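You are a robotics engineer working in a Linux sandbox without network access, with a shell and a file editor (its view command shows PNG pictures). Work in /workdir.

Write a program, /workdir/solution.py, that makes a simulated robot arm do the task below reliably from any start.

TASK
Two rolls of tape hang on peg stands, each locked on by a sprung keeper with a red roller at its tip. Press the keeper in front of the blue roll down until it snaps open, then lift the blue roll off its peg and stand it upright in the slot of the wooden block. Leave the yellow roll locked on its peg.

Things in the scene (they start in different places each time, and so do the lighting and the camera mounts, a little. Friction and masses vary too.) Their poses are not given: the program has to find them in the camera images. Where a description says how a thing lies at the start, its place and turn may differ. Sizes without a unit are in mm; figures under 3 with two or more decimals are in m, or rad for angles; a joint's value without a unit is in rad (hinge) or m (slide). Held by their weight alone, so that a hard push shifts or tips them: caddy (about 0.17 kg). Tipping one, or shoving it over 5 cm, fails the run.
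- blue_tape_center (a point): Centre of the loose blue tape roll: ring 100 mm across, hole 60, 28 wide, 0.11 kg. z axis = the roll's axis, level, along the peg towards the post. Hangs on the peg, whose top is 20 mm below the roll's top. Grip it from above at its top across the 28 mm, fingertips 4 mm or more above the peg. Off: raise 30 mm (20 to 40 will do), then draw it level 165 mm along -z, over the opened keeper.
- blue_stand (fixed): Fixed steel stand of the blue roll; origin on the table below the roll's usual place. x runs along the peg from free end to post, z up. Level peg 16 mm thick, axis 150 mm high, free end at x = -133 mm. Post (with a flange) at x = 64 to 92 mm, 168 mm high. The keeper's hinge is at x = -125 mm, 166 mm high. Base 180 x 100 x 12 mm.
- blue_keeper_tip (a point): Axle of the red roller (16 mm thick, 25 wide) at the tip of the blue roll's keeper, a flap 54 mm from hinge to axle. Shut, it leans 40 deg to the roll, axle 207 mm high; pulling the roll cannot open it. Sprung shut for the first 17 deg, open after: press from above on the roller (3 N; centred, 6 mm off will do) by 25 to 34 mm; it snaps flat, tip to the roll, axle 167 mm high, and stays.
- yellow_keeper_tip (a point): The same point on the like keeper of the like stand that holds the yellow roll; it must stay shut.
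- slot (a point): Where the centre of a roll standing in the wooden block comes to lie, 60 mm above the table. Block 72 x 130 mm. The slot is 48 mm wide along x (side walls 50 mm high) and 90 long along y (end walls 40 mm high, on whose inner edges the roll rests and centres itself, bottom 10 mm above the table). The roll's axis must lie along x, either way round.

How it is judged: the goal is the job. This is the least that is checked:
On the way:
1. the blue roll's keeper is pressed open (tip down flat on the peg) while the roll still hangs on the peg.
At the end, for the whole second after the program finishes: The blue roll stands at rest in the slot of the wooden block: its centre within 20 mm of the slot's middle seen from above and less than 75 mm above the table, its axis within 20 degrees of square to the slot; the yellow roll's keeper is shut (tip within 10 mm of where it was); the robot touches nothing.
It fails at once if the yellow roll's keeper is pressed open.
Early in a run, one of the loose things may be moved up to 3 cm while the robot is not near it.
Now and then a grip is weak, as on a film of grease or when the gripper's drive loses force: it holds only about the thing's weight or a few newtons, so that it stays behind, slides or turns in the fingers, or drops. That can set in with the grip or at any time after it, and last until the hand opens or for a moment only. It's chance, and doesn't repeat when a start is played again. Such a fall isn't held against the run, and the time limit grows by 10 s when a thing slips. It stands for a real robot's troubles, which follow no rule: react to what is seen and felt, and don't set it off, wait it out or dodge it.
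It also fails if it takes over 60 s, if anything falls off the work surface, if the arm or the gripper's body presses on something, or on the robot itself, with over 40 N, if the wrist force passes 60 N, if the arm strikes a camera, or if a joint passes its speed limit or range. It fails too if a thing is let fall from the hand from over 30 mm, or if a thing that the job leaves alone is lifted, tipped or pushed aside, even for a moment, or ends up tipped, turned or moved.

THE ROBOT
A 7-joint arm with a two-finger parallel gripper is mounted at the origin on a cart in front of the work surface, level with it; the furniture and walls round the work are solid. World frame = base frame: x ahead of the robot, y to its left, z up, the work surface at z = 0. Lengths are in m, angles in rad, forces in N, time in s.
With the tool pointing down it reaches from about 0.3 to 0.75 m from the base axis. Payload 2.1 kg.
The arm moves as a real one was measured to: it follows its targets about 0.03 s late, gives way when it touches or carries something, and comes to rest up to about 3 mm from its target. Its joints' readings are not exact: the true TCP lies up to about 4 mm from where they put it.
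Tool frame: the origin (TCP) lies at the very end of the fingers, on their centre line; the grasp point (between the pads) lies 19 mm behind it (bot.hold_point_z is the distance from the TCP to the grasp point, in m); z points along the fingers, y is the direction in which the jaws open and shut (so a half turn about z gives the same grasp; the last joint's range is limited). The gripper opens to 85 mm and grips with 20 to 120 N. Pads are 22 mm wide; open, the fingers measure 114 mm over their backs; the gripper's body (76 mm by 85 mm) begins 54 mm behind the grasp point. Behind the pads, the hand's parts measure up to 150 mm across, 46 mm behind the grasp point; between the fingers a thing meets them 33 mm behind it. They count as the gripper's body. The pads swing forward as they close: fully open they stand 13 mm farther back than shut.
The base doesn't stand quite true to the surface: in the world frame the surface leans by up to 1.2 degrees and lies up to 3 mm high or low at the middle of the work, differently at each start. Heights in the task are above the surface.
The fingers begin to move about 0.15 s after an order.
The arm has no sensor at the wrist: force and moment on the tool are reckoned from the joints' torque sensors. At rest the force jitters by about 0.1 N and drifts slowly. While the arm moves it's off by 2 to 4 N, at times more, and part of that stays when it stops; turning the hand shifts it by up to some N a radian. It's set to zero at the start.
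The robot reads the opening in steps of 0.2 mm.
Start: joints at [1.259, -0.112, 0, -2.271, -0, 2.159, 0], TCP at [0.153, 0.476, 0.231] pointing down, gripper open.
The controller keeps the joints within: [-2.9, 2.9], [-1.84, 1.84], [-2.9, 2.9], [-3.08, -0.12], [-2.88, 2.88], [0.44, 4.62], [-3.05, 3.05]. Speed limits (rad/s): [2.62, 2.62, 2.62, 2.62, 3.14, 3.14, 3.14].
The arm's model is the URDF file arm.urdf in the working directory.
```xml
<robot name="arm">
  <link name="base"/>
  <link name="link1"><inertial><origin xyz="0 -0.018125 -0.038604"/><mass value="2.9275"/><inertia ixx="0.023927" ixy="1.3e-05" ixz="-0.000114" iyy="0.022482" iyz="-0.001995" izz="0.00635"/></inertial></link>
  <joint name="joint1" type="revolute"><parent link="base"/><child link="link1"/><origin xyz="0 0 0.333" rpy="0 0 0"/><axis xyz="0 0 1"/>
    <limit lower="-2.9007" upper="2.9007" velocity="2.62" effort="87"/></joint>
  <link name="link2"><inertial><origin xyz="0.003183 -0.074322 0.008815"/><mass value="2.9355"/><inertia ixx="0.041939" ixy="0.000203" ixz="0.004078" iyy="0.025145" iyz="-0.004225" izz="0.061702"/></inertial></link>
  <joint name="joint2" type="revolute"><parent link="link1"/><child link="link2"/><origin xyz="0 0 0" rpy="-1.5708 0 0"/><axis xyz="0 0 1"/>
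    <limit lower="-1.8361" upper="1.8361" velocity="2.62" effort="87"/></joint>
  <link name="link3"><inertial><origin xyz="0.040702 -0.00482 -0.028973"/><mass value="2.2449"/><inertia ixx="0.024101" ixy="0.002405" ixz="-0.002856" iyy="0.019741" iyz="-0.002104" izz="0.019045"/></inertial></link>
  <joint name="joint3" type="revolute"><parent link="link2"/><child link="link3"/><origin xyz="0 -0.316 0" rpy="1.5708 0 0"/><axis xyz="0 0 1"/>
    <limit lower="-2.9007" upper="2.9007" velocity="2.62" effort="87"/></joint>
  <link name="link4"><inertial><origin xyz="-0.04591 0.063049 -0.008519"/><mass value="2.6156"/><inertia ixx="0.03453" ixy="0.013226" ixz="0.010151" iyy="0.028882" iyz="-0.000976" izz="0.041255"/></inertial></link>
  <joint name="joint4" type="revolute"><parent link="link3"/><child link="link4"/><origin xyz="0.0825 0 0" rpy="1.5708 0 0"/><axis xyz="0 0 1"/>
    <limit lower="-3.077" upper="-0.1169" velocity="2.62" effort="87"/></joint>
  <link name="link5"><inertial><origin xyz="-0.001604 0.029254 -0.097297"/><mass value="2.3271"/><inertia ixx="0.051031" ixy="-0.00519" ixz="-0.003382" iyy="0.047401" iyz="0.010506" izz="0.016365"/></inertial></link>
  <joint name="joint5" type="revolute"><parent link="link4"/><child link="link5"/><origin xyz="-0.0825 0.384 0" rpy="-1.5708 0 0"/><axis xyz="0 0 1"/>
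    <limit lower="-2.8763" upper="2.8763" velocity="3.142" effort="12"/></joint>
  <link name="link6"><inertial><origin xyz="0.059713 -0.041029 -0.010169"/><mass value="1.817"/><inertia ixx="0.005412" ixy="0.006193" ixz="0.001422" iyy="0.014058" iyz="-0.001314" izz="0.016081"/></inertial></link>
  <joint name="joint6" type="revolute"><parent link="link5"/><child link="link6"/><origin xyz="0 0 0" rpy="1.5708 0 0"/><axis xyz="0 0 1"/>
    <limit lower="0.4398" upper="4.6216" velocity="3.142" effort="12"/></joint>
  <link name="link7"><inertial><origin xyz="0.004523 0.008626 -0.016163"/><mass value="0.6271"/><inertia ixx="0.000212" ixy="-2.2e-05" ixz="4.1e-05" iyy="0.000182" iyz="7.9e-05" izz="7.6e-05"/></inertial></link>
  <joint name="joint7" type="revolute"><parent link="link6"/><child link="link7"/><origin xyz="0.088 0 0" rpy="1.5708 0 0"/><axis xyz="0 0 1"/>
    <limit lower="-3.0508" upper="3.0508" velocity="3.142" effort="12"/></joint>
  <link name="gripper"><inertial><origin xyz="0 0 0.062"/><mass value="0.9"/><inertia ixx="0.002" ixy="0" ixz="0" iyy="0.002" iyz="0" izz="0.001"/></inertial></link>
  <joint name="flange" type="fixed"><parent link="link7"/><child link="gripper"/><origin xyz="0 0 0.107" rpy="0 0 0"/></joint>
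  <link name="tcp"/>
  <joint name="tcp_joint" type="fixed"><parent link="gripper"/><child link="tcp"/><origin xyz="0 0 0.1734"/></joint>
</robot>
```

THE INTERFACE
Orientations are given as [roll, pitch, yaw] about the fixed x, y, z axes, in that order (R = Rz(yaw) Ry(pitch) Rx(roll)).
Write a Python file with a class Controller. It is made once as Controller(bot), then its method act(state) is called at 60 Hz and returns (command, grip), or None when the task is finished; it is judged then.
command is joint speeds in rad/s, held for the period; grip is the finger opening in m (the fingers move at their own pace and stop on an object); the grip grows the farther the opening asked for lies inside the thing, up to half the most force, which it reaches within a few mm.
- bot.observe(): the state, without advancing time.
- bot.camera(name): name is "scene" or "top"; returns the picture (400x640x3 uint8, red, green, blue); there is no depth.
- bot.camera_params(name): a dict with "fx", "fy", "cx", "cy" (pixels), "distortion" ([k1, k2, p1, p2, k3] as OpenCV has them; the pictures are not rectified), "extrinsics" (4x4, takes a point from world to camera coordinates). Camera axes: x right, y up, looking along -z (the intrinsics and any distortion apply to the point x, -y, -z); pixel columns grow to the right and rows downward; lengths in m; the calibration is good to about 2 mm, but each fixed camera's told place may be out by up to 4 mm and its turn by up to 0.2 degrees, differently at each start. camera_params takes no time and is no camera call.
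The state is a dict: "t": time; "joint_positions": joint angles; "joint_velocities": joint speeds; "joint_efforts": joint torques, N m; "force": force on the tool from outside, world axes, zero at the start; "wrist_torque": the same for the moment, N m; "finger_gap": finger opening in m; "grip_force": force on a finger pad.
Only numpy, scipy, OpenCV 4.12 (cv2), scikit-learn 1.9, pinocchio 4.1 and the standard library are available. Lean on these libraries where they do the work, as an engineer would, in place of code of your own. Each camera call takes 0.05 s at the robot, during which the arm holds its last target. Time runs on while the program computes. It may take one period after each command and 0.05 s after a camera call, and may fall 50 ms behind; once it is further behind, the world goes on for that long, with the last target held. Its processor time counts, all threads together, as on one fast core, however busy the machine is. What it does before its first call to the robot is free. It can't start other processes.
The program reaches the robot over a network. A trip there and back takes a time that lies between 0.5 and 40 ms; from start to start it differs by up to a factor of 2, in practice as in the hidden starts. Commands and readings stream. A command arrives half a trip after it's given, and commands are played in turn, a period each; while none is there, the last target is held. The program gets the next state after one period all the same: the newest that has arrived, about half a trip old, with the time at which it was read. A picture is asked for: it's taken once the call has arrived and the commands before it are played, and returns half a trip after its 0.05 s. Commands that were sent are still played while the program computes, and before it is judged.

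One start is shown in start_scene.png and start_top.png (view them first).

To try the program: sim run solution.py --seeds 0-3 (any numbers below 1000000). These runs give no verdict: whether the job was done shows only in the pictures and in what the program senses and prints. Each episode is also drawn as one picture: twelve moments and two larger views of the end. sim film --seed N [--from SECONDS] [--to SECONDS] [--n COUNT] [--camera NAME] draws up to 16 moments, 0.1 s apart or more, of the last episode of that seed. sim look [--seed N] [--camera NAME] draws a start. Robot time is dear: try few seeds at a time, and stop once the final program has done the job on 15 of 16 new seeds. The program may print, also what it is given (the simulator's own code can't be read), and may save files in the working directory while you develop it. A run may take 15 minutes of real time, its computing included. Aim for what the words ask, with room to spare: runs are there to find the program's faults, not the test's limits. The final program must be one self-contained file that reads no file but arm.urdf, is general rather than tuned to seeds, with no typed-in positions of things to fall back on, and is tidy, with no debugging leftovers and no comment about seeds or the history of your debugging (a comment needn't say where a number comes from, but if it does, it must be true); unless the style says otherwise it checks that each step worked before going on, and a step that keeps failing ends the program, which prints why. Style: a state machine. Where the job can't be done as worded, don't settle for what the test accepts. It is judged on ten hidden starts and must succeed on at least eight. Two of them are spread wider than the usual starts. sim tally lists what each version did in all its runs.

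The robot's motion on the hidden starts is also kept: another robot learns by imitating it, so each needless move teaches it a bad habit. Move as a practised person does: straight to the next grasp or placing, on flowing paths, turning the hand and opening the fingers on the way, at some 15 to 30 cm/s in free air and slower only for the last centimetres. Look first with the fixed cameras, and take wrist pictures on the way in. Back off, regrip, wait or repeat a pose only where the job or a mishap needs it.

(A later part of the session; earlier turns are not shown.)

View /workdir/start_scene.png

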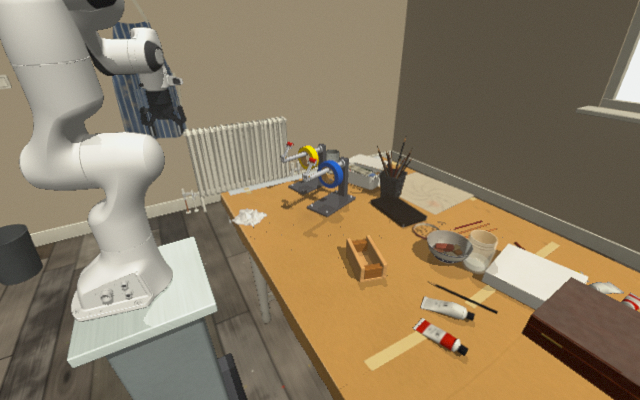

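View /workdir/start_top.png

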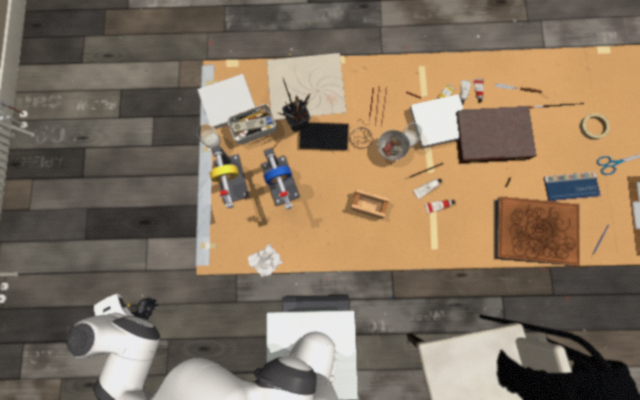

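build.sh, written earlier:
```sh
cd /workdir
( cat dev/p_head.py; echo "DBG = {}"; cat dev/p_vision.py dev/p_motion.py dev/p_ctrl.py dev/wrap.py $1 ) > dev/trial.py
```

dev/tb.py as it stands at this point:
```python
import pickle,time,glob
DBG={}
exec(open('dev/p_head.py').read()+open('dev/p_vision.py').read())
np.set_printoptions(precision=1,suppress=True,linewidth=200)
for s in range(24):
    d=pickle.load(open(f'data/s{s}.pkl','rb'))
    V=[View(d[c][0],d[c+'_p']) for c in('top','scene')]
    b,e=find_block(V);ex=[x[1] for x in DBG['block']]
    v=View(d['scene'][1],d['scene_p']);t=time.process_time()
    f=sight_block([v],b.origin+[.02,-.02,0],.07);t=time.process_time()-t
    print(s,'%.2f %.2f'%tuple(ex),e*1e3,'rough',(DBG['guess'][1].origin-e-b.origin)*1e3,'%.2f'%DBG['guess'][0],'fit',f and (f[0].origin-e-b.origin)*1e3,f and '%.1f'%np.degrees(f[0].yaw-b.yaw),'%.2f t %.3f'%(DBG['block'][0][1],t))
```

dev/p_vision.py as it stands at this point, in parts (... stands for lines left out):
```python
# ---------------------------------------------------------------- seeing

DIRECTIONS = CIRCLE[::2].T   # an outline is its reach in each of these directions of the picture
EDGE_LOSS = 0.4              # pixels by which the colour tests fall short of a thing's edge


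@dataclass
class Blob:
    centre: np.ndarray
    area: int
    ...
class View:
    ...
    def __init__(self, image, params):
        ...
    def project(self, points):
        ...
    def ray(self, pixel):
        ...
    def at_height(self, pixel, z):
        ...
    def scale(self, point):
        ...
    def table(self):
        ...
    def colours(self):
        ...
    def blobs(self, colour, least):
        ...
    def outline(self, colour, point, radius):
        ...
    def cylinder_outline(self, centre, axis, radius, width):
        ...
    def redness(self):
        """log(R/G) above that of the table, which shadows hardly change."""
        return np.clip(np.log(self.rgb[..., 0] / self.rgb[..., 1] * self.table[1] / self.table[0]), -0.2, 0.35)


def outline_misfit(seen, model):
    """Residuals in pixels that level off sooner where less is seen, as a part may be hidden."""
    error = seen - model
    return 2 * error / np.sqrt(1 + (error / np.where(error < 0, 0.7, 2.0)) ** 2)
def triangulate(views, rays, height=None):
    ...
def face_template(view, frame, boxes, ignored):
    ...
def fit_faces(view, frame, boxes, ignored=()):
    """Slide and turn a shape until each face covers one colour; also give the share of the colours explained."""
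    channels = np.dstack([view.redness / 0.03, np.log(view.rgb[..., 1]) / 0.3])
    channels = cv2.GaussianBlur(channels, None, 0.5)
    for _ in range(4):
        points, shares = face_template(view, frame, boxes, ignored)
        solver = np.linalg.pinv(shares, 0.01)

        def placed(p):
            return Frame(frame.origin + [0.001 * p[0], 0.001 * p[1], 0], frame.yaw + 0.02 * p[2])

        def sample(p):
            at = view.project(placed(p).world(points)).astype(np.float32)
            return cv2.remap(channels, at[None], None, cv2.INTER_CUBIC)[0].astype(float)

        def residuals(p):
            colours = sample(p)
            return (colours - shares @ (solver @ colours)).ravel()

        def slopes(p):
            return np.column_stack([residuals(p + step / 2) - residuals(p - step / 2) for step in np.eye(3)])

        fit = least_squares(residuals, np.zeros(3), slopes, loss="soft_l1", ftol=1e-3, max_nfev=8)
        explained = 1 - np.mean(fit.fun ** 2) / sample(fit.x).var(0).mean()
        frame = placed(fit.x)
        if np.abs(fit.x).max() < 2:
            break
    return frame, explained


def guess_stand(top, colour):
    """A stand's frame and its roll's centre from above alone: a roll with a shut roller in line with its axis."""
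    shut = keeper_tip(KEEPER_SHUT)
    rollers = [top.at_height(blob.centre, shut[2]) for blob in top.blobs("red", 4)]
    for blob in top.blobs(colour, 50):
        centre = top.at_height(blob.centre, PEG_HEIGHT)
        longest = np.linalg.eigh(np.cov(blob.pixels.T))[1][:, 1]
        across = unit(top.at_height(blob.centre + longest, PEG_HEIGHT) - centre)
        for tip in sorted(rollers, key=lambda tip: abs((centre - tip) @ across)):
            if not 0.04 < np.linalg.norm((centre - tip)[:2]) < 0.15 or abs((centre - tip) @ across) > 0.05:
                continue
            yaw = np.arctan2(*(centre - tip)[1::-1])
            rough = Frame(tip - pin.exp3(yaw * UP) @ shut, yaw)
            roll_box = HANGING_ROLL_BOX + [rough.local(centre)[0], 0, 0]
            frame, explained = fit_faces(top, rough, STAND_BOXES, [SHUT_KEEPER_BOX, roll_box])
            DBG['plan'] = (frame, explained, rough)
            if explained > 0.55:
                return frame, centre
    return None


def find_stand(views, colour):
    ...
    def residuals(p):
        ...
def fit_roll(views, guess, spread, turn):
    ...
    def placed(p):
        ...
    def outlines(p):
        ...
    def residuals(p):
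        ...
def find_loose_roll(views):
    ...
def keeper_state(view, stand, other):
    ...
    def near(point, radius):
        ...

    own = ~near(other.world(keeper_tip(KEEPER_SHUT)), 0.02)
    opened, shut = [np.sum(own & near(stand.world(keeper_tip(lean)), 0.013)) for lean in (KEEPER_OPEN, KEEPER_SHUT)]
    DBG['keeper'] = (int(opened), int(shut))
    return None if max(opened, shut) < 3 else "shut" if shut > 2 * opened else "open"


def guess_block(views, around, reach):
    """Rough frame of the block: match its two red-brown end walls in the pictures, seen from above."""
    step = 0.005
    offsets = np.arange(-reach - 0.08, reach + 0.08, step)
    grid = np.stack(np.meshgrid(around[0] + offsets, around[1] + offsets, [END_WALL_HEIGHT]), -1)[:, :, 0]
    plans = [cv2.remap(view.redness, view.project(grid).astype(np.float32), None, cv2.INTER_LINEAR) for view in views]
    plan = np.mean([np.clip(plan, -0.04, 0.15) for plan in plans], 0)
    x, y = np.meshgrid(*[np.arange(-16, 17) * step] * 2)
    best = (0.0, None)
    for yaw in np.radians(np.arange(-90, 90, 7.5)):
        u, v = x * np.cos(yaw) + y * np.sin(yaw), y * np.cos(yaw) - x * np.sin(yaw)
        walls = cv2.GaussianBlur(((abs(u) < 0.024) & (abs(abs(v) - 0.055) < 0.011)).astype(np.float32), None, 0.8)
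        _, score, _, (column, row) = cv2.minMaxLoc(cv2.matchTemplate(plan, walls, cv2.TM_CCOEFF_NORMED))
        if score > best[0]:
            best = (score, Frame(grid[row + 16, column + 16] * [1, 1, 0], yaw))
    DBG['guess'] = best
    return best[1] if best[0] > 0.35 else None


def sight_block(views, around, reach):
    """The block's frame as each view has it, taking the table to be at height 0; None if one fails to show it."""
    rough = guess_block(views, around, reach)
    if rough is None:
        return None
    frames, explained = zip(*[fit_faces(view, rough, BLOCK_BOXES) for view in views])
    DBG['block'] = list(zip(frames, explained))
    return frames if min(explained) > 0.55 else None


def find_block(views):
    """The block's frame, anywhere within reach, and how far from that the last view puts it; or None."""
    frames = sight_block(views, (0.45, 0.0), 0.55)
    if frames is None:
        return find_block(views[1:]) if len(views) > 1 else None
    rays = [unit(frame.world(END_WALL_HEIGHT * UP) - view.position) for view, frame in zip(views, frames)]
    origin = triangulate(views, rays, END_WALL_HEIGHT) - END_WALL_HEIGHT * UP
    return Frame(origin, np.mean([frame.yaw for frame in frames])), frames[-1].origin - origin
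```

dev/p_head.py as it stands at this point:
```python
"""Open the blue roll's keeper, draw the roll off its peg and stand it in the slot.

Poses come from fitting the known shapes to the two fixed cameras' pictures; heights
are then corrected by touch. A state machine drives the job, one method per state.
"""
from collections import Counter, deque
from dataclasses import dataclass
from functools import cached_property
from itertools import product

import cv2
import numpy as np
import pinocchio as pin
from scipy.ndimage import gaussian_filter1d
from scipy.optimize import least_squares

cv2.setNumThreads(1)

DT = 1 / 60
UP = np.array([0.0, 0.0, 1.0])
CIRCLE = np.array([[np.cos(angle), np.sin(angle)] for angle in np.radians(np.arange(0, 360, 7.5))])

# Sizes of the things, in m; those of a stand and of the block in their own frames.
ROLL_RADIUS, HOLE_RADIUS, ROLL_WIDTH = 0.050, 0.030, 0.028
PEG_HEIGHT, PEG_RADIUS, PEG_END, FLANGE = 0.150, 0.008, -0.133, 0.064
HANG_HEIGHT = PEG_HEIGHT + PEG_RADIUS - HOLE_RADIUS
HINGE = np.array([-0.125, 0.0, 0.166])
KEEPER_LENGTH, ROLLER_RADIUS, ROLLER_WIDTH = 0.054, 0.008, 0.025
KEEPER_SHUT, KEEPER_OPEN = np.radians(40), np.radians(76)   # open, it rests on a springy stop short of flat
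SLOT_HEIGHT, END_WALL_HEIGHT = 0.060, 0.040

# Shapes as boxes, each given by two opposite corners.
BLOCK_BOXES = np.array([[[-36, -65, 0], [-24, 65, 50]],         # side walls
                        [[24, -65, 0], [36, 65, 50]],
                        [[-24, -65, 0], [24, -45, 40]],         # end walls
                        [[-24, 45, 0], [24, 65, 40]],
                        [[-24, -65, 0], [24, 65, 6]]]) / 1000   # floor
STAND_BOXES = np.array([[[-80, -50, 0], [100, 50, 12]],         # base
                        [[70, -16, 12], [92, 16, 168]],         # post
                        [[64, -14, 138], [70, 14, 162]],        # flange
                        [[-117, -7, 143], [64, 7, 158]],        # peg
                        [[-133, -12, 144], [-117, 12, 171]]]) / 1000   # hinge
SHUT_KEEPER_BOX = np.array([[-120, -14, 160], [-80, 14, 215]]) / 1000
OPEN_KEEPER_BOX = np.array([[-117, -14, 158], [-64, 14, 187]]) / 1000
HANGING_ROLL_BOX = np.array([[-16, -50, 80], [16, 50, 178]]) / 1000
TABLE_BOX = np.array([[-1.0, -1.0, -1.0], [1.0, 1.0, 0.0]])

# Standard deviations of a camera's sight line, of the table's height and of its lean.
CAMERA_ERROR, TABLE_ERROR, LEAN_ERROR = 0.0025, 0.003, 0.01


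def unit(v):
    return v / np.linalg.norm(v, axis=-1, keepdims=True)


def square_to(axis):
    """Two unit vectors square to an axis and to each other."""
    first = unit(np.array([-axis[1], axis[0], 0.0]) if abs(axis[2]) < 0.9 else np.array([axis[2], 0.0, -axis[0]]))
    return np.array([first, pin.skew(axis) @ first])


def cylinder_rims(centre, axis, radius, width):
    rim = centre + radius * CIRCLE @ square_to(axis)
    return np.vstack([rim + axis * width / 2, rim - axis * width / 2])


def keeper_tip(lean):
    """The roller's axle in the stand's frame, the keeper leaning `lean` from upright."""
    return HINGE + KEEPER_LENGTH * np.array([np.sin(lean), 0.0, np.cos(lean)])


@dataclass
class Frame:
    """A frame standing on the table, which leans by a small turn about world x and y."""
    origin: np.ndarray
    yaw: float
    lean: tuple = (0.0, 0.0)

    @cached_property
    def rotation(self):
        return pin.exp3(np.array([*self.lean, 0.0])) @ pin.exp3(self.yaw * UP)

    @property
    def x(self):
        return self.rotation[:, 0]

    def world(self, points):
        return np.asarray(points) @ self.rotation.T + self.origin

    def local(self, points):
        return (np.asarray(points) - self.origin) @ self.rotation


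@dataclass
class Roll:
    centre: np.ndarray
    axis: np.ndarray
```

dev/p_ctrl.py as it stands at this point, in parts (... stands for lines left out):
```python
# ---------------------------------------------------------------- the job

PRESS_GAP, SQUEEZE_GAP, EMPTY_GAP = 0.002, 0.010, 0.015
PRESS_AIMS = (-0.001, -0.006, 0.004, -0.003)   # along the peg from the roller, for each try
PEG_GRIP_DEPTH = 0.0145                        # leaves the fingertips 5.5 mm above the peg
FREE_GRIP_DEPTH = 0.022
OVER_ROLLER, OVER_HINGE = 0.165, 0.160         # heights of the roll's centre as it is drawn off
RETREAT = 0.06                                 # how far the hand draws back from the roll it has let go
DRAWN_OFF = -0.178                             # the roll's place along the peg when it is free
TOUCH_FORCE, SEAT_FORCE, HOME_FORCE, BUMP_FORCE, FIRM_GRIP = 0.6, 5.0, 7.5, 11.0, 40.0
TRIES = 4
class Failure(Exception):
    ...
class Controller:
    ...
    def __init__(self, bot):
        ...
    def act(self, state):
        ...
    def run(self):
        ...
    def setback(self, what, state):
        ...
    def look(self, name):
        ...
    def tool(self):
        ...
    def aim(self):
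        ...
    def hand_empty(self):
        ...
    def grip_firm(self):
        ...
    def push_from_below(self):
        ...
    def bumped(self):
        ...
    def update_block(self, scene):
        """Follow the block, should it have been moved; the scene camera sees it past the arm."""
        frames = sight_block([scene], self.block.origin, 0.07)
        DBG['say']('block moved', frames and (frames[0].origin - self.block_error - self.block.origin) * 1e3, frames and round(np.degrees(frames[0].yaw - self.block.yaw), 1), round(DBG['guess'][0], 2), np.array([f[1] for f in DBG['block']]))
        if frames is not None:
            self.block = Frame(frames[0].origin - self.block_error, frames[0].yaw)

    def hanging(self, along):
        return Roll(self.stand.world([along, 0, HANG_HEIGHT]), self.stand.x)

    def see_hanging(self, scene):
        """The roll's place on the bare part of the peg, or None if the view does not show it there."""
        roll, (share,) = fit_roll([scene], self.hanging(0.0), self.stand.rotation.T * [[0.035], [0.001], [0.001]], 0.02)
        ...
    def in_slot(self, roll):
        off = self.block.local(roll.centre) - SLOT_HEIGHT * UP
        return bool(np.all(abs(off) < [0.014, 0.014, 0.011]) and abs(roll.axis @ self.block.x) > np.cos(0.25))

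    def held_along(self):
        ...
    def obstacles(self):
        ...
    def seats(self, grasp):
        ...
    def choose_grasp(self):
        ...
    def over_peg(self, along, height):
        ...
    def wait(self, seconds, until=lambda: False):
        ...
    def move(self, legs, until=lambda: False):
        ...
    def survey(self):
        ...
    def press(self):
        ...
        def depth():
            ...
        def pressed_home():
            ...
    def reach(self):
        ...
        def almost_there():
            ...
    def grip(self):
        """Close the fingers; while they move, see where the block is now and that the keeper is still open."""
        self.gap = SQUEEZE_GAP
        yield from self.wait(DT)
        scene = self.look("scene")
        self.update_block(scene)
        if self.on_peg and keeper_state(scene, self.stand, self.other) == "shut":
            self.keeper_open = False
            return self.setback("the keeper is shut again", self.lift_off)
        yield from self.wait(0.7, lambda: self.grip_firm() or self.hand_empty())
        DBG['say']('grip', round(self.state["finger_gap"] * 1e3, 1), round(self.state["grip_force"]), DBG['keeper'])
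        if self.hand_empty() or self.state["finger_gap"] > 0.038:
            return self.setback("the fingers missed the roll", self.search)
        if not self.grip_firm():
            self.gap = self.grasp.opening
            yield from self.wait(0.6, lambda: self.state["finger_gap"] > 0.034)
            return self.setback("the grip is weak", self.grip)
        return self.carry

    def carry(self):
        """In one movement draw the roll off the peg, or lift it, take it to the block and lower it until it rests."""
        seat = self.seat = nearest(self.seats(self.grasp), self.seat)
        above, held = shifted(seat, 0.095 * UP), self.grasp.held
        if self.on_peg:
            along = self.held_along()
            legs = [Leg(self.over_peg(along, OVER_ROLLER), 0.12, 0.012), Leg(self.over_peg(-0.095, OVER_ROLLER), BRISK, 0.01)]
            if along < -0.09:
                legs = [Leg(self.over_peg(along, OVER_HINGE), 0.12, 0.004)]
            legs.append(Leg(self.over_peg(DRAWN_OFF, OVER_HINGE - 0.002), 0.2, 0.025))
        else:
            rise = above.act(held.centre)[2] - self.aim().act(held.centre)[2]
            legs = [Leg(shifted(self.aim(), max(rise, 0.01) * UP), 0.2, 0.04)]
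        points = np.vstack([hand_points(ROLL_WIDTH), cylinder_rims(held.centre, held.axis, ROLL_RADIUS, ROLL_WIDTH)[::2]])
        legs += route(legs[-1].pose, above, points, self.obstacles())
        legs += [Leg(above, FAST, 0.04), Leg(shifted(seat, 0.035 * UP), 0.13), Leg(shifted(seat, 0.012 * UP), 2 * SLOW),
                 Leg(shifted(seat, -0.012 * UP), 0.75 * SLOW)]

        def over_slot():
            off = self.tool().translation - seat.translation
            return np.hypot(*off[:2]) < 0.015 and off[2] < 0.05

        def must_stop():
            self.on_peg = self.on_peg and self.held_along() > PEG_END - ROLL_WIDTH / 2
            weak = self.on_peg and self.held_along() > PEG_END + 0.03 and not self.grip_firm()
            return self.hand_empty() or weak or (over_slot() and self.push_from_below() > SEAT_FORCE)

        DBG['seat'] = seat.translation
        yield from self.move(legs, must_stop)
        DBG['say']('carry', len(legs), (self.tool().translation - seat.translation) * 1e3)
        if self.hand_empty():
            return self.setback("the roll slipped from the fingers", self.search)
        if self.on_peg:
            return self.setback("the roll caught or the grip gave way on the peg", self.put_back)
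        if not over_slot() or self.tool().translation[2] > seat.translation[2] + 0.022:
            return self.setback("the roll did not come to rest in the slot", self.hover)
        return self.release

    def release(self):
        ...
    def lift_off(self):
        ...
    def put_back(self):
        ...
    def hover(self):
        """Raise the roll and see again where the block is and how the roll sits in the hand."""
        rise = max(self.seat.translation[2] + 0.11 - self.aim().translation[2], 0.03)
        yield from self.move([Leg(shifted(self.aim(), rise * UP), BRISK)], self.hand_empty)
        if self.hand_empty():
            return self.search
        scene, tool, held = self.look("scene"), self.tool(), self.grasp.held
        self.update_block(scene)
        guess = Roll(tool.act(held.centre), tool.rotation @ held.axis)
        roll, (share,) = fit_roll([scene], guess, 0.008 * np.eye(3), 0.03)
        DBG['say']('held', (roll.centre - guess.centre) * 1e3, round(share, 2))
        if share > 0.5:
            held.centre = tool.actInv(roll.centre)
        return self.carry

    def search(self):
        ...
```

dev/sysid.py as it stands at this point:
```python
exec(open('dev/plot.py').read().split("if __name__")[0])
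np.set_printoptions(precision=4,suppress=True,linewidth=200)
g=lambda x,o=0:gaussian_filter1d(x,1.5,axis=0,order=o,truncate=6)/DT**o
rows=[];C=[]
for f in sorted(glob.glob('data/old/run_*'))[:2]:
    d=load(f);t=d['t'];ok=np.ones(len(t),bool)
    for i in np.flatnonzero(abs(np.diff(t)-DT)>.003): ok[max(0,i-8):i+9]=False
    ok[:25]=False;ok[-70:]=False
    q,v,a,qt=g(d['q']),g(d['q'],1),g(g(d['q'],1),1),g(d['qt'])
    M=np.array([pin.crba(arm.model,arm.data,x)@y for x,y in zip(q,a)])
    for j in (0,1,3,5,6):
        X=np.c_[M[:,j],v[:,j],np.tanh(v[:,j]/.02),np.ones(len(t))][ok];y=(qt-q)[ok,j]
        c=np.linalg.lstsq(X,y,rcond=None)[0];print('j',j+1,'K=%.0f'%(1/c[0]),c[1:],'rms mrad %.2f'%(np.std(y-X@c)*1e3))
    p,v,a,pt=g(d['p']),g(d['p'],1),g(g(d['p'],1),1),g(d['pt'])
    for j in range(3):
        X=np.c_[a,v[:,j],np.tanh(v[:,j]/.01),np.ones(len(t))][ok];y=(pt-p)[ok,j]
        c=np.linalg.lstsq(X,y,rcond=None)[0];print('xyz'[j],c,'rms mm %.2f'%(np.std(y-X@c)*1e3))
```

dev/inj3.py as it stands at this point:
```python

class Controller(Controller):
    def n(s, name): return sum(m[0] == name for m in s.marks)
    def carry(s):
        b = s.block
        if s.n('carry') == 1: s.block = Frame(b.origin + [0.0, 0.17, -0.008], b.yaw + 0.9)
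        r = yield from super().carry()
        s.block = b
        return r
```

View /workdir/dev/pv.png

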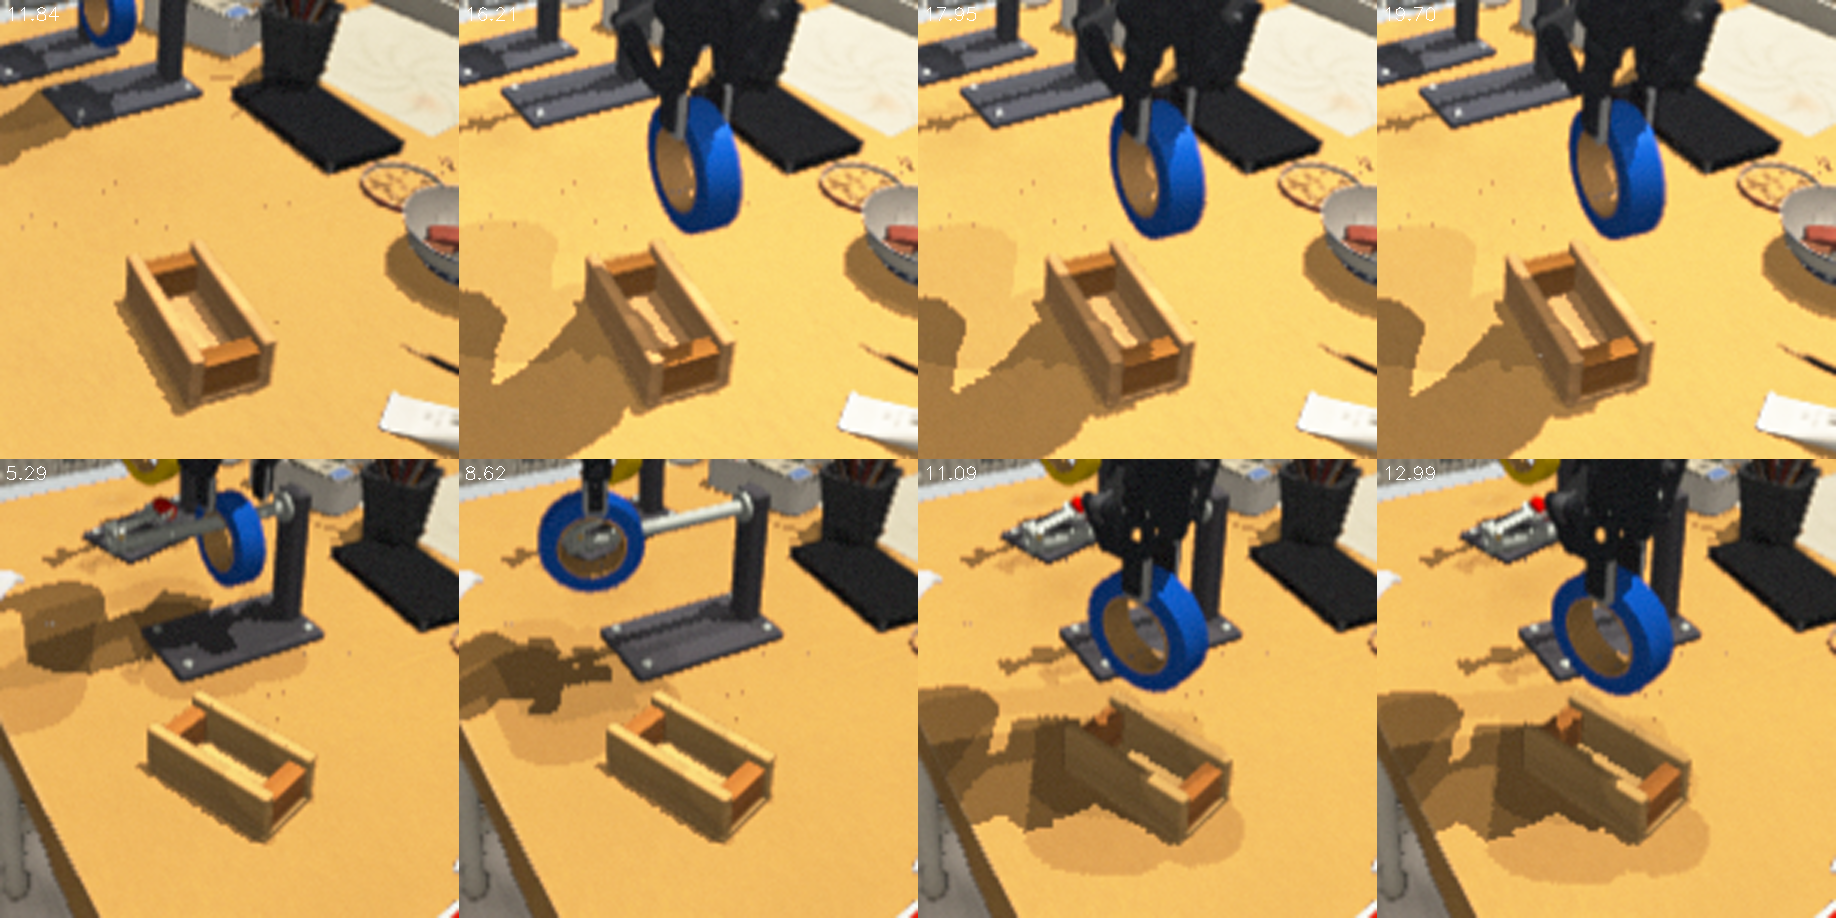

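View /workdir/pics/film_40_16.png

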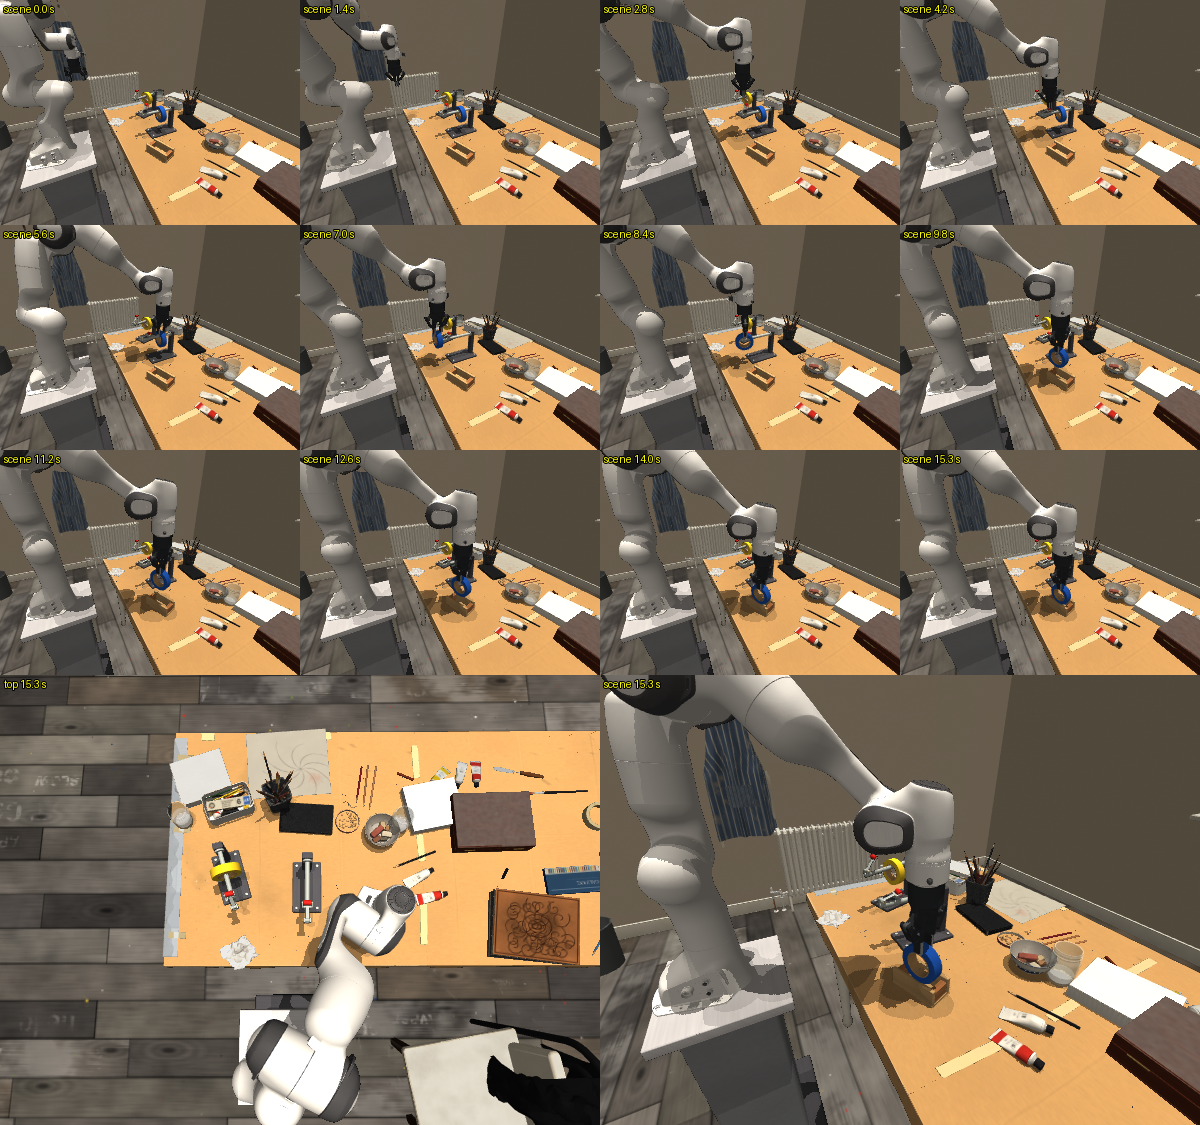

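```bash
cd /workdir; mv data/run_* data/old; python3 - <<'E'
s=open('dev/p_vision.py').read()
s=s.replace('''        return np.clip(np.log(self.rgb[..., 0] / self.rgb[..., 1] * self.table[1] / self.table[0]), -0.2, 0.35)
''','''        return np.clip(np.log(self.rgb[..., 0] / self.rgb[..., 1] * self.table[1] / self.table[0]), -0.2, 0.35)

    @cached_property
    def shades(self):
        """Redness and brightness, weighted for telling a shape's faces apart."""
        return cv2.GaussianBlur(np.dstack([self.redness / 0.03, np.log(self.rgb[..., 1]) / 0.3]), None, 0.5)
''')
s=s.replace('''    channels = np.dstack([view.redness / 0.03, np.log(view.rgb[..., 1]) / 0.3])
    channels = cv2.GaussianBlur(channels, None, 0.5)
''','').replace("cv2.remap(channels,","cv2.remap(view.shades,")
s=s.replace("def guess_block(views, around, reach):","def guess_block(views):").replace("in the pictures, seen from above","in the pictures, anywhere within reach")
s=s.replace('''    offsets = np.arange(-reach - 0.08, reach + 0.08, step)
    grid = np.stack(np.meshgrid(around[0] + offsets, around[1] + offsets, [END_WALL_HEIGHT]), -1)[:, :, 0]
''','''    grid = np.stack(np.meshgrid(np.arange(0.1, 0.9, step), np.arange(-0.75, 0.75, step), [END_WALL_HEIGHT]), -1)[:, :, 0]
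''').replace("np.clip(plan, -0.04, 0.15)","np.clip(plan, -0.04, 0.22)")
s=s[:s.index('def sight_block')]+'''def find_block(views):
    """The block's frame and how far from that the last view alone puts it, or None."""
    rough = guess_block(views)
    if rough is None:
        return None
    fits = [(view, *fit_faces(view, rough, BLOCK_BOXES)) for view in views]
    DBG['block'] = [f[1:] for f in fits]
    good = [(view, frame) for view, frame, explained in fits if explained > GOOD_FIT]
    if not good:
        return None
    views, frames = zip(*good)
    rays = [unit(frame.world(END_WALL_HEIGHT * UP) - view.position) for view, frame in good]
    origin = triangulate(views, rays, END_WALL_HEIGHT) - END_WALL_HEIGHT * UP
    return Frame(origin, np.mean([frame.yaw for frame in frames])), frames[-1].origin - origin


def follow_block(view, before):
    """The block's frame in one view, within 6 cm of where it was before, or None."""
    points, shares = (part[::2] for part in face_template(view, before, BLOCK_BOXES, ()))
    moves = np.array(list(product(*[np.arange(-0.06, 0.061, 0.006)] * 2, [0.0])))
    middle = before.world(0.03 * UP)
    at = view.project(before.world(points)) + (view.project(middle + moves) - view.project(middle))[:, None]
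    colours = cv2.remap(view.shades, at.astype(np.float32), None, cv2.INTER_LINEAR).transpose(0, 2, 1).copy()
    colours -= colours.mean(-1, keepdims=True)
    faces = orth(shares, 0.01)
    best = np.argmax(np.sum((colours @ faces) ** 2, (1, 2)) / (np.sum(colours ** 2, (1, 2)) + len(points)))
    frame, explained = fit_faces(view, Frame(before.origin + moves[best], before.yaw), BLOCK_BOXES)
    DBG['follow'] = (round(explained, 2), (frame.origin - before.origin - moves[best]) * 1e3)
    return frame if explained > GOOD_FIT else None


'''
s=s.replace("explained > 0.55","explained > GOOD_FIT").replace("EDGE_LOSS = ","GOOD_FIT = 0.55              # least share of a patch's colours that a fitted shape must explain\nEDGE_LOSS = ",1)
open('dev/p_vision.py','w').write(s)
h=open('dev/p_head.py').read()
h=h.replace("from scipy.ndimage","from scipy.linalg import orth\nfrom scipy.ndimage")
open('dev/p_head.py','w').write(h)
c=open('dev/p_ctrl.py').read()
a=c.index('        frames = sight_block');b=c.index('    def hanging(')
c=c[:a]+'''        seen = follow_block(scene, Frame(self.block.origin + self.block_error, self.block.yaw))
        DBG['say']('block moved', seen and (seen.origin - self.block_error - self.block.origin) * 1e3, seen and round(np.degrees(seen.yaw - self.block.yaw), 1), DBG['follow'])
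        if seen is not None:
            self.block = Frame(seen.origin - self.block_error, seen.yaw)

'''+c[b:]
a=c.index('        scene, tool, held = self.look');b=c.index('        return self.carry\n\n    def search')
c=c[:a]+'        self.update_block(self.look("scene"))\n'+c[b:]
c=c.replace("Raise the roll and see again where the block is and how the roll sits in the hand.","Raise the roll and see again where the block is.")
c=c.replace("PEG_GRIP_DEPTH = ","SLOT_AIMS = (0.0, 0.0, 0.008, -0.008)          # across the slot from its middle, for each try\nPEG_GRIP_DEPTH = ",1)
c=c.replace('''        seat = self.seat = nearest(self.seats(self.grasp), self.seat)
''','''        failed = "the roll did not come to rest in the slot"
        seat = self.seat = shifted(nearest(self.seats(self.grasp), self.seat), SLOT_AIMS[self.setbacks[failed]] * self.block.x)
''').replace('self.setback("the roll did not come to rest in the slot", self.hover)','self.setback(failed, self.hover)')
c=c.replace("[0.014, 0.014, 0.011]","[0.013, 0.015, 0.013]")
open('dev/p_ctrl.py','w').write(c)
E
cat > dev/tb.py <<'E'
import pickle,time,glob
DBG={}
exec(open('dev/p_head.py').read()+open('dev/p_vision.py').read())
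np.set_printoptions(precision=1,suppress=True,linewidth=200)
rng=np.random.default_rng(0)
for s in range(24):
    d=pickle.load(open(f'data/s{s}.pkl','rb'))
    V=[View(d[c][0],d[c+'_p']) for c in('top','scene')]
    b,e=find_block(V);ex=[x[1] for x in DBG['block']]
    v=View(d['scene'][1],d['scene_p']);t=time.process_time()
    f=follow_block(v,Frame(b.origin+e+np.r_[rng.uniform(-.035,.035,2),0],b.yaw+rng.uniform(-.1,.1)));t=time.process_time()-t
    print(s,'%.2f %.2f'%tuple(ex),'%.2f'%DBG['guess'][0],'fit',f and (f.origin-e-b.origin)*1e3,f and '%.1f'%np.degrees(f.yaw-b.yaw),DBG['follow'],'t %.3f'%t)
for f in sorted(glob.glob('data/old/run_*')):
    d=pickle.load(open(f,'rb'))
    if not d['block']: continue
    b,e=find_block([View(*p[2:]) for p in d['pics'][:2]]);o=[]
    for p in d['pics'][2:]:
        if p[1]=='scene':
            g=follow_block(View(*p[2:]),Frame(b.origin+e,b.yaw));o.append('%s %.2f'%(g and ((g.origin-b.origin-e)[:2]*1e3).round(),DBG['follow'][0]))
    print(f[-14:],' | '.join(o))
E
OMP_NUM_THREADS=1 python3 dev/tb.py
```

```text
0 0.94 0.92 0.87 fit [-0.   0.1  0. ] -0.3 (np.float64(0.92), array([ 2.4, -1.8,  0. ])) t 0.059
1 0.95 0.89 0.78 fit [-0.2  0.1  0. ] -0.2 (np.float64(0.89), array([-2.3, -3.8,  0. ])) t 0.066
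2 0.87 0.84 0.78 fit [-0.1 -0.2  0. ] -0.2 (np.float64(0.84), array([-1.6,  1.7,  0. ])) t 0.032
3 0.96 0.87 0.72 fit [0.2 0.2 0. ] -0.1 (np.float64(0.88), array([-0.3, -3.9,  0. ])) t 0.038
4 0.92 0.92 0.86 fit [-0. -0.  0.] 0.2 (np.float64(0.92), array([-1. ,  2.6,  0. ])) t 0.064
5 0.96 0.91 0.79 fit [ 0.1 -0.1  0. ] 0.2 (np.float64(0.91), array([-1.2, -1.5,  0. ])) t 0.046
6 0.95 0.86 0.79 fit [0.1 0.8 0. ] -0.5 (np.float64(0.86), array([2.1, 0.2, 0. ])) t 0.048
7 0.91 0.91 0.72 fit [-0.1  0.   0. ] -0.1 (np.float64(0.9), array([2.2, 0.1, 0. ])) t 0.048
8 0.97 0.94 0.85 fit [-0.1  0.2  0. ] 0.1 (np.float64(0.94), array([-2.2,  2.4,  0. ])) t 0.052
9 0.84 0.84 0.81 fit [-0.2  0.   0. ] 0.1 (np.float64(0.84), array([ 2.2, -1. ,  0. ])) t 0.051
10 0.69 0.85 0.84 fit [0.  0.1 0. ] 0.0 (np.float64(0.86), array([-1.2,  1.8,  0. ])) t 0.068
11 0.85 0.81 0.87 fit [ 0.1 -0.5  0. ] -0.2 (np.float64(0.81), array([2.6, 3.7, 0. ])) t 0.053
12 0.96 0.89 0.87 fit [0.1 0.1 0. ] 0.2 (np.float64(0.89), array([1.1, 2.9, 0. ])) t 0.061
13 0.95 0.87 0.82 fit [0.1 0.  0. ] -0.3 (np.float64(0.87), array([-2.,  1.,  0.])) t 0.031
14 0.96 0.88 0.81 fit [ 0.1 -0.   0. ] -0.4 (np.float64(0.88), array([-0.5, -0.7,  0. ])) t 0.028
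15 0.96 0.85 0.70 fit [-0.4 -1.1  0. ] -0.3 (np.float64(0.86), array([2.3, 0. , 0. ])) t 0.050
16 0.92 0.87 0.76 fit [0.  0.1 0. ] -0.2 (np.float64(0.87), array([-0.9,  0.8,  0. ])) t 0.042
17 0.94 0.86 0.86 fit [0.  0.4 0. ] -0.3 (np.float64(0.85), array([0.3, 4. , 0. ])) t 0.043
18 0.97 0.89 0.74 fit [-0. -0.  0.] -0.2 (np.float64(0.89), array([-0.6,  0.4,  0. ])) t 0.034
19 0.95 0.78 0.71 fit [0.2 0.3 0. ] -0.3 (np.float64(0.78), array([-2.6, -4.9,  0. ])) t 0.040
20 0.87 0.88 0.87 fit [-65.9  36.2   0. ] -0.0 (np.float64(0.73), array([ 0.8, -2.6,  0. ])) t 0.067
21 0.93 0.89 0.82 fit [0.  0.1 0. ] 0.1 (np.float64(0.89), array([0.4, 2.2, 0. ])) t 0.038
22 0.94 0.90 0.83 fit [0. 0. 0.] -0.1 (np.float64(0.9), array([-2.9, -0.9,  0. ])) t 0.051
23 0.89 0.83 0.73 fit [0.4 0.6 0. ] -0.2 (np.float64(0.84), array([-2. , -2.5,  0. ])) t 0.036
508_55_-10.pkl [ 23. -11.] 0.88 | [ 23. -11.] 0.88 | [27. 12.] 0.64
9802_60_12.pkl [  2. -18.] 0.91 | [  3. -17.] 0.91 | [ 11. -24.] 0.71
093_55_-10.pkl [ 23. -11.] 0.88 | [ 23. -11.] 0.88 | [ 23. -11.] 0.88
016_61_-10.pkl [18. 11.] 0.67 | [18. 11.] 0.68 | [18. 11.] 0.68
029_54_-12.pkl [-13.   9.] 0.89 | [-13.   9.] 0.88 | [-13.   9.] 0.88
91679_59_8.pkl [20. -8.] 0.88 | [20. -8.] 0.88 | [20. -8.] 0.88 | [ -0. -56.] 0.70
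8525_56_31.pkl [15. 10.] 0.84 | [15. 10.] 0.84 | [16. 29.] 0.66
8650_64_26.pkl [18. -9.] 0.92 | [18. -9.] 0.92 | [18. -9.] 0.92 | [18. -9.] 0.92 | [37. 47.] 0.60
32767_52_2.pkl [ 0. -0.] 0.91 | [-25.  12.] 0.91 | [-26.  11.] 0.86 | [-26.  11.] 0.86 | [-26.  11.] 0.85 | [-23.  10.] 0.67
8001_64_16.pkl [23. -2.] 0.87 | [23. -2.] 0.87 | [23. -2.] 0.87 | [23. -2.] 0.87 | [23. -2.] 0.87 | [23. -2.] 0.87 | [23. -2.] 0.87 | [23. -2.] 0.87 | None 0.54
7297_52_-4.pkl [-14.  -7.] 0.91 | [-14.  -7.] 0.90 | [-14.  -7.] 0.92 | [-14.  -7.] 0.91 | [-14.  -7.] 0.91 | [-14.  -7.] 0.91 | [-21.  14.] 0.70
2962_49_18.pkl [15.  3.] 0.94 | [15.  3.] 0.94 | [15.  3.] 0.94 | [15.  3.] 0.94 | [15.  3.] 0.94 | [15.  3.] 0.94
6868_59_-7.pkl [ -6. -27.] 0.87 | [ -6. -27.] 0.88 | [ 12. -24.] 0.70 | [ 12. -23.] 0.70
3916_64_10.pkl [18.  7.] 0.84 | [19.  7.] 0.84 | [18.  7.] 0.84 | [19.  7.] 0.84 | [18.  7.] 0.84 | [19.  7.] 0.81 | [19.  7.] 0.80 | [19.  7.] 0.80
5843_55_-6.pkl [ -7. -17.] 0.89 | [ -7. -17.] 0.88 | [ -7. -17.] 0.88 | [ -9. -18.] 0.82 | [ -9. -18.] 0.82
```

```bash
cd /workdir; python3 - <<'E'
s=open('dev/p_vision.py').read()
s=s[:s.index('def follow_block')]+'''def follow_block(view, before):
    """The block's frame in one view, within 6 cm of where it was before; None if the roll hides it or none fits."""
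    points, shares = (part[::2] for part in face_template(view, before, BLOCK_BOXES, ()))
    pixels = view.project(before.world(points)).astype(np.float32)
    if np.mean(cv2.remap(view.colours["blue"], pixels[None], None, cv2.INTER_NEAREST) > 0) > 0.04:
        return None
    moves = np.array(list(product(*[np.arange(-0.06, 0.061, 0.005)] * 2, [0.0])))
    middle = before.world(0.03 * UP)
    shifts = (view.project(middle + moves) - view.project(middle)).astype(np.float32)
    colours = cv2.remap(view.shades, pixels + shifts[:, None], None, cv2.INTER_LINEAR).transpose(0, 2, 1).copy()
    colours -= colours.mean(-1, keepdims=True)
    spread = np.sum(colours ** 2, -1) + len(points) / 4
    faces_even = np.sum((colours @ orth(shares, 0.01)) ** 2, (1, 2)) / spread.sum(1)
    ends = (abs(points[:, 0]) < 0.0235) & (abs(points[:, 1]) > 0.0445) & (points[:, 2] > 0.007)
    ends_red = colours[:, 0] @ unit(ends - ends.mean()) / np.sqrt(spread[:, 0])
    best = np.argmax(faces_even + ends_red)
    frame, explained = fit_faces(view, Frame(before.origin + moves[best], before.yaw), BLOCK_BOXES)
    DBG['follow'] = np.array([explained, ends_red[best], faces_even[best]])
    return frame if explained > GOOD_FIT and ends_red[best] > 0.25 else None


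'''
open('dev/p_vision.py','w').write(s)
E
cat > dev/tb.py <<'E'
import pickle,time,glob
DBG={}
exec(open('dev/p_head.py').read()+open('dev/p_vision.py').read())
np.set_printoptions(precision=2,suppress=True,linewidth=200)
rng=np.random.default_rng(0)
for s in range(24):
    d=pickle.load(open(f'data/s{s}.pkl','rb'))
    V=[View(d[c][0],d[c+'_p']) for c in('top','scene')]
    b,e=find_block(V);o=[];q=[]
    v=View(d['scene'][1],d['scene_p']);t=time.process_time()
    for k in range(12):
        f=follow_block(v,Frame(b.origin+e+np.r_[rng.uniform(-.035,.035,2),0],b.yaw+rng.uniform(-.1,.1)));o.append(999 if f is None else np.linalg.norm(f.origin-e-b.origin)*1e3);q.append(DBG['follow'])
    print(s,'worst %.1f'%max(o),np.min(q,0),'t %.3f'%((time.process_time()-t)/12))
for f in sorted(glob.glob('data/old/run_*')):
    d=pickle.load(open(f,'rb'))
    if not d['block']: continue
    b,e=find_block([View(*p[2:]) for p in d['pics'][:2]]);o=[]
    for p in d['pics'][2:]:
        if p[1]=='scene':
            g=follow_block(View(*p[2:]),Frame(b.origin+e,b.yaw));o.append('%s %.2f'%(g and ((g.origin-b.origin-e)[:2]*1e3).round(),DBG['follow'][1]))
    print(f[-14:],' | '.join(o))
E
OMP_NUM_THREADS=1 python3 dev/tb.py
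sed -i 's/\[0.0, 0.17, -0.008\], b.yaw + 0.9/[-0.04, 0.17, -0.008], b.yaw + 0.7/' dev/inj3.py; sed -i '/PRESS_AIMS/d; /def grip_firm/,+2d; s/== 2/== 1/' dev/inj2.py; cat dev/inj3.py >> dev/inj2.py; sed -i '0,/== 1: s.block = Frame(b.origin/s//== 2: s.block = Frame(b.origin/; s/^        s.block = b$/        if s.n("carry") == 2: s.block = b/' dev/inj2.py; cat dev/inj2.py;  sh dev/build.sh dev/inj2.py; sim run dev/trial.py --seeds 9
```

```text
0 worst 0.1 [0.91 0.68 0.63] t 0.052
1 worst 0.5 [0.88 0.75 0.63] t 0.060
2 worst 0.3 [0.84 0.68 0.67] t 0.043
3 worst 0.6 [0.87 0.61 0.67] t 0.036
4 worst 0.2 [0.92 0.57 0.64] t 0.051
5 worst 0.7 [0.91 0.6  0.62] t 0.058
6 worst 1.0 [0.86 0.58 0.6 ] t 0.046
7 worst 0.2 [0.9  0.65 0.64] t 0.047
8 worst 0.3 [0.93 0.59 0.7 ] t 0.043
9 worst 0.2 [0.84 0.7  0.68] t 0.047
10 worst 0.8 [0.85 0.7  0.55] t 0.064
11 worst 0.8 [0.81 0.72 0.55] t 0.049
12 worst 0.6 [0.89 0.77 0.69] t 0.057
13 worst 0.7 [0.87 0.77 0.65] t 0.044
14 worst 0.5 [0.88 0.66 0.56] t 0.040
15 worst 1.2 [0.85 0.72 0.59] t 0.043
16 worst 0.5 [0.86 0.71 0.6 ] t 0.045
17 worst 0.6 [0.85 0.7  0.65] t 0.045
18 worst 0.3 [0.88 0.68 0.64] t 0.047
19 worst 0.9 [0.78 0.7  0.58] t 0.036
20 worst 0.6 [0.88 0.76 0.66] t 0.060
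21 worst 0.3 [0.89 0.71 0.66] t 0.035
22 worst 0.2 [0.9  0.64 0.64] t 0.055
23 worst 0.6 [0.83 0.69 0.57] t 0.036
508_55_-10.pkl [ 23. -11.] 0.86 | [ 23. -11.] 0.86 | None 0.86
9802_60_12.pkl [  3. -17.] 0.77 | [  3. -17.] 0.78 | None 0.78
093_55_-10.pkl [ 23. -11.] 0.86 | [ 23. -11.] 0.86 | [ 23. -11.] 0.86
016_61_-10.pkl [18. 10.] 0.72 | [18. 11.] 0.72 | [18. 10.] 0.72
029_54_-12.pkl [-13.   9.] 0.85 | [-13.   9.] 0.85 | [-13.   9.] 0.85
91679_59_8.pkl [20. -8.] 0.75 | [20. -8.] 0.75 | [20. -8.] 0.75 | None 0.75
8525_56_31.pkl [15. 10.] 0.77 | [15. 10.] 0.76 | None 0.76
8650_64_26.pkl [18. -9.] 0.64 | [18. -9.] 0.65 | [18. -9.] 0.64 | [18. -9.] 0.64 | None 0.64
32767_52_2.pkl [ 0. -0.] 0.72 | [-26.  11.] 0.70 | [-26.  11.] 0.70 | [-25.  11.] 0.70 | [-26.  11.] 0.69 | None 0.69
8001_64_16.pkl [23. -2.] 0.68 | [23. -2.] 0.69 | [23. -2.] 0.69 | [23. -2.] 0.69 | [23. -2.] 0.69 | [23. -2.] 0.68 | [23. -2.] 0.68 | [23. -2.] 0.67 | None 0.67
7297_52_-4.pkl [-14.  -7.] 0.70 | [-14.  -8.] 0.73 | [-14.  -7.] 0.70 | [-14.  -7.] 0.71 | [-14.  -7.] 0.71 | [-14.  -7.] 0.70 | None 0.70
2962_49_18.pkl [15.  4.] 0.67 | [15.  4.] 0.68 | [15.  4.] 0.67 | [15.  3.] 0.68 | [15.  3.] 0.68 | [15.  4.] 0.68
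6868_59_-7.pkl [ -6. -27.] 0.87 | [ -6. -27.] 0.87 | None 0.87 | None 0.87
3916_64_10.pkl [19.  8.] 0.78 | [19.  8.] 0.76 | [19.  8.] 0.77 | [19.  8.] 0.77 | [19.  8.] 0.77 | [19.  8.] 0.69 | [19.  6.] 0.71 | [20.  7.] 0.71
5843_55_-6.pkl [ -7. -16.] 0.81 | [ -7. -17.] 0.82 | [ -7. -16.] 0.81 | [ -9. -18.] 0.87 | [ -9. -18.] 0.87

class Controller(Controller):
    def n(s, name): return sum(m[0] == name for m in s.marks)
    def carry(s):
        if s.n('carry') == 1: s.block = Frame(s.block.origin + 0.022 * s.block.x, s.block.yaw)
        return (yield from super().carry())

class Controller(Controller):
    def n(s, name): return sum(m[0] == name for m in s.marks)
    def carry(s):
        b = s.block
        if s.n('carry') == 2: s.block = Frame(b.origin + [-0.04, 0.17, -0.008], b.yaw + 0.7)
        r = yield from super().carry()
        if s.n("carry") == 2: s.block = b
        return r
seed 9: ran (22.84 s, 0.56 s of it while the program computed)
  peaks (forces smoothed over 0.04 s; joint_speed as a share of its limit): {'wrist_N': 22.23, 'joint_speed': 0.34}
  printed:
       0.38 stand [647.47 108.19  -0.81] -3 2.4 other [615.15 247.59  -0.27] 1 block [ 473.54 -283.64    0.34] -10
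       3.87 press stopped touch 4.1 depth 34.1 open (11, 0)
       3.87 hanging -4.4 1.0
       3.87 options 3 [2.7  5.36 8.  ] group 0
       5.08 block moved [18.65  7.81  0.  ] -0.1 [0.84 0.77 0.77]
       5.42 grip 26.3 60 (12, 0)
       8.68 carry 7 [ 2.8  -1.87 45.89]
    8.7 s: the roll did not come to rest in the slot.
       9.48 block moved [-20.5    3.28   0.  ] -0.0 [0.81 0.72 0.77]
       11.58 carry 5 [ 1.2  -0.82  3.56]
       12.50 final [ 0.  0. 60.] [ 1. -0.  0.] 0.0
    12.5 s: the roll is not seen in the slot.
       14.68 loose (array([ 457.69, -101.48,   45.79]), array([0.89, 0.46, 0.03])) [0.58 1.  ]
       14.98 loose (array([ 457.7 , -101.58,   45.84]), array([0.89, 0.46, 0.02])) [0.62 1.  ]
       15.28 block moved [-0.07  0.09  0.  ] 0.2 [0.84 0.8  0.79]
       15.28 options 3 [2.92 3.82 5.94] group 0
       17.48 block moved [0.19 0.01 0.  ] 0.1 [0.83 0.73 0.79]
       17.82 grip 27.5 59 (12, 0)
       20.52 carry 5 [ 0.96  0.07 -3.25]
       21.43 final [-2.25  3.34 54.09] [ 1.   -0.02  0.  ] 0.71
    Done: the blue roll stands in the slot.
    [('survey', 0.0), ('press', 0.38), ('reach', 3.87), ('grip', 5.07), ('carry', 5.42), ('hover', 8.68), ('carry', 9.48), ('release', 11.58), ('search', 12.5), ('reach', 15.28), ('grip', 17.47), ('carry', 17.82), ('release', 20.52)] end 21.43
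    data/run_222965960_64_10.pkl
seed 9 drawn, picture: /workdir/pics/film_41_9.png
1 run
```

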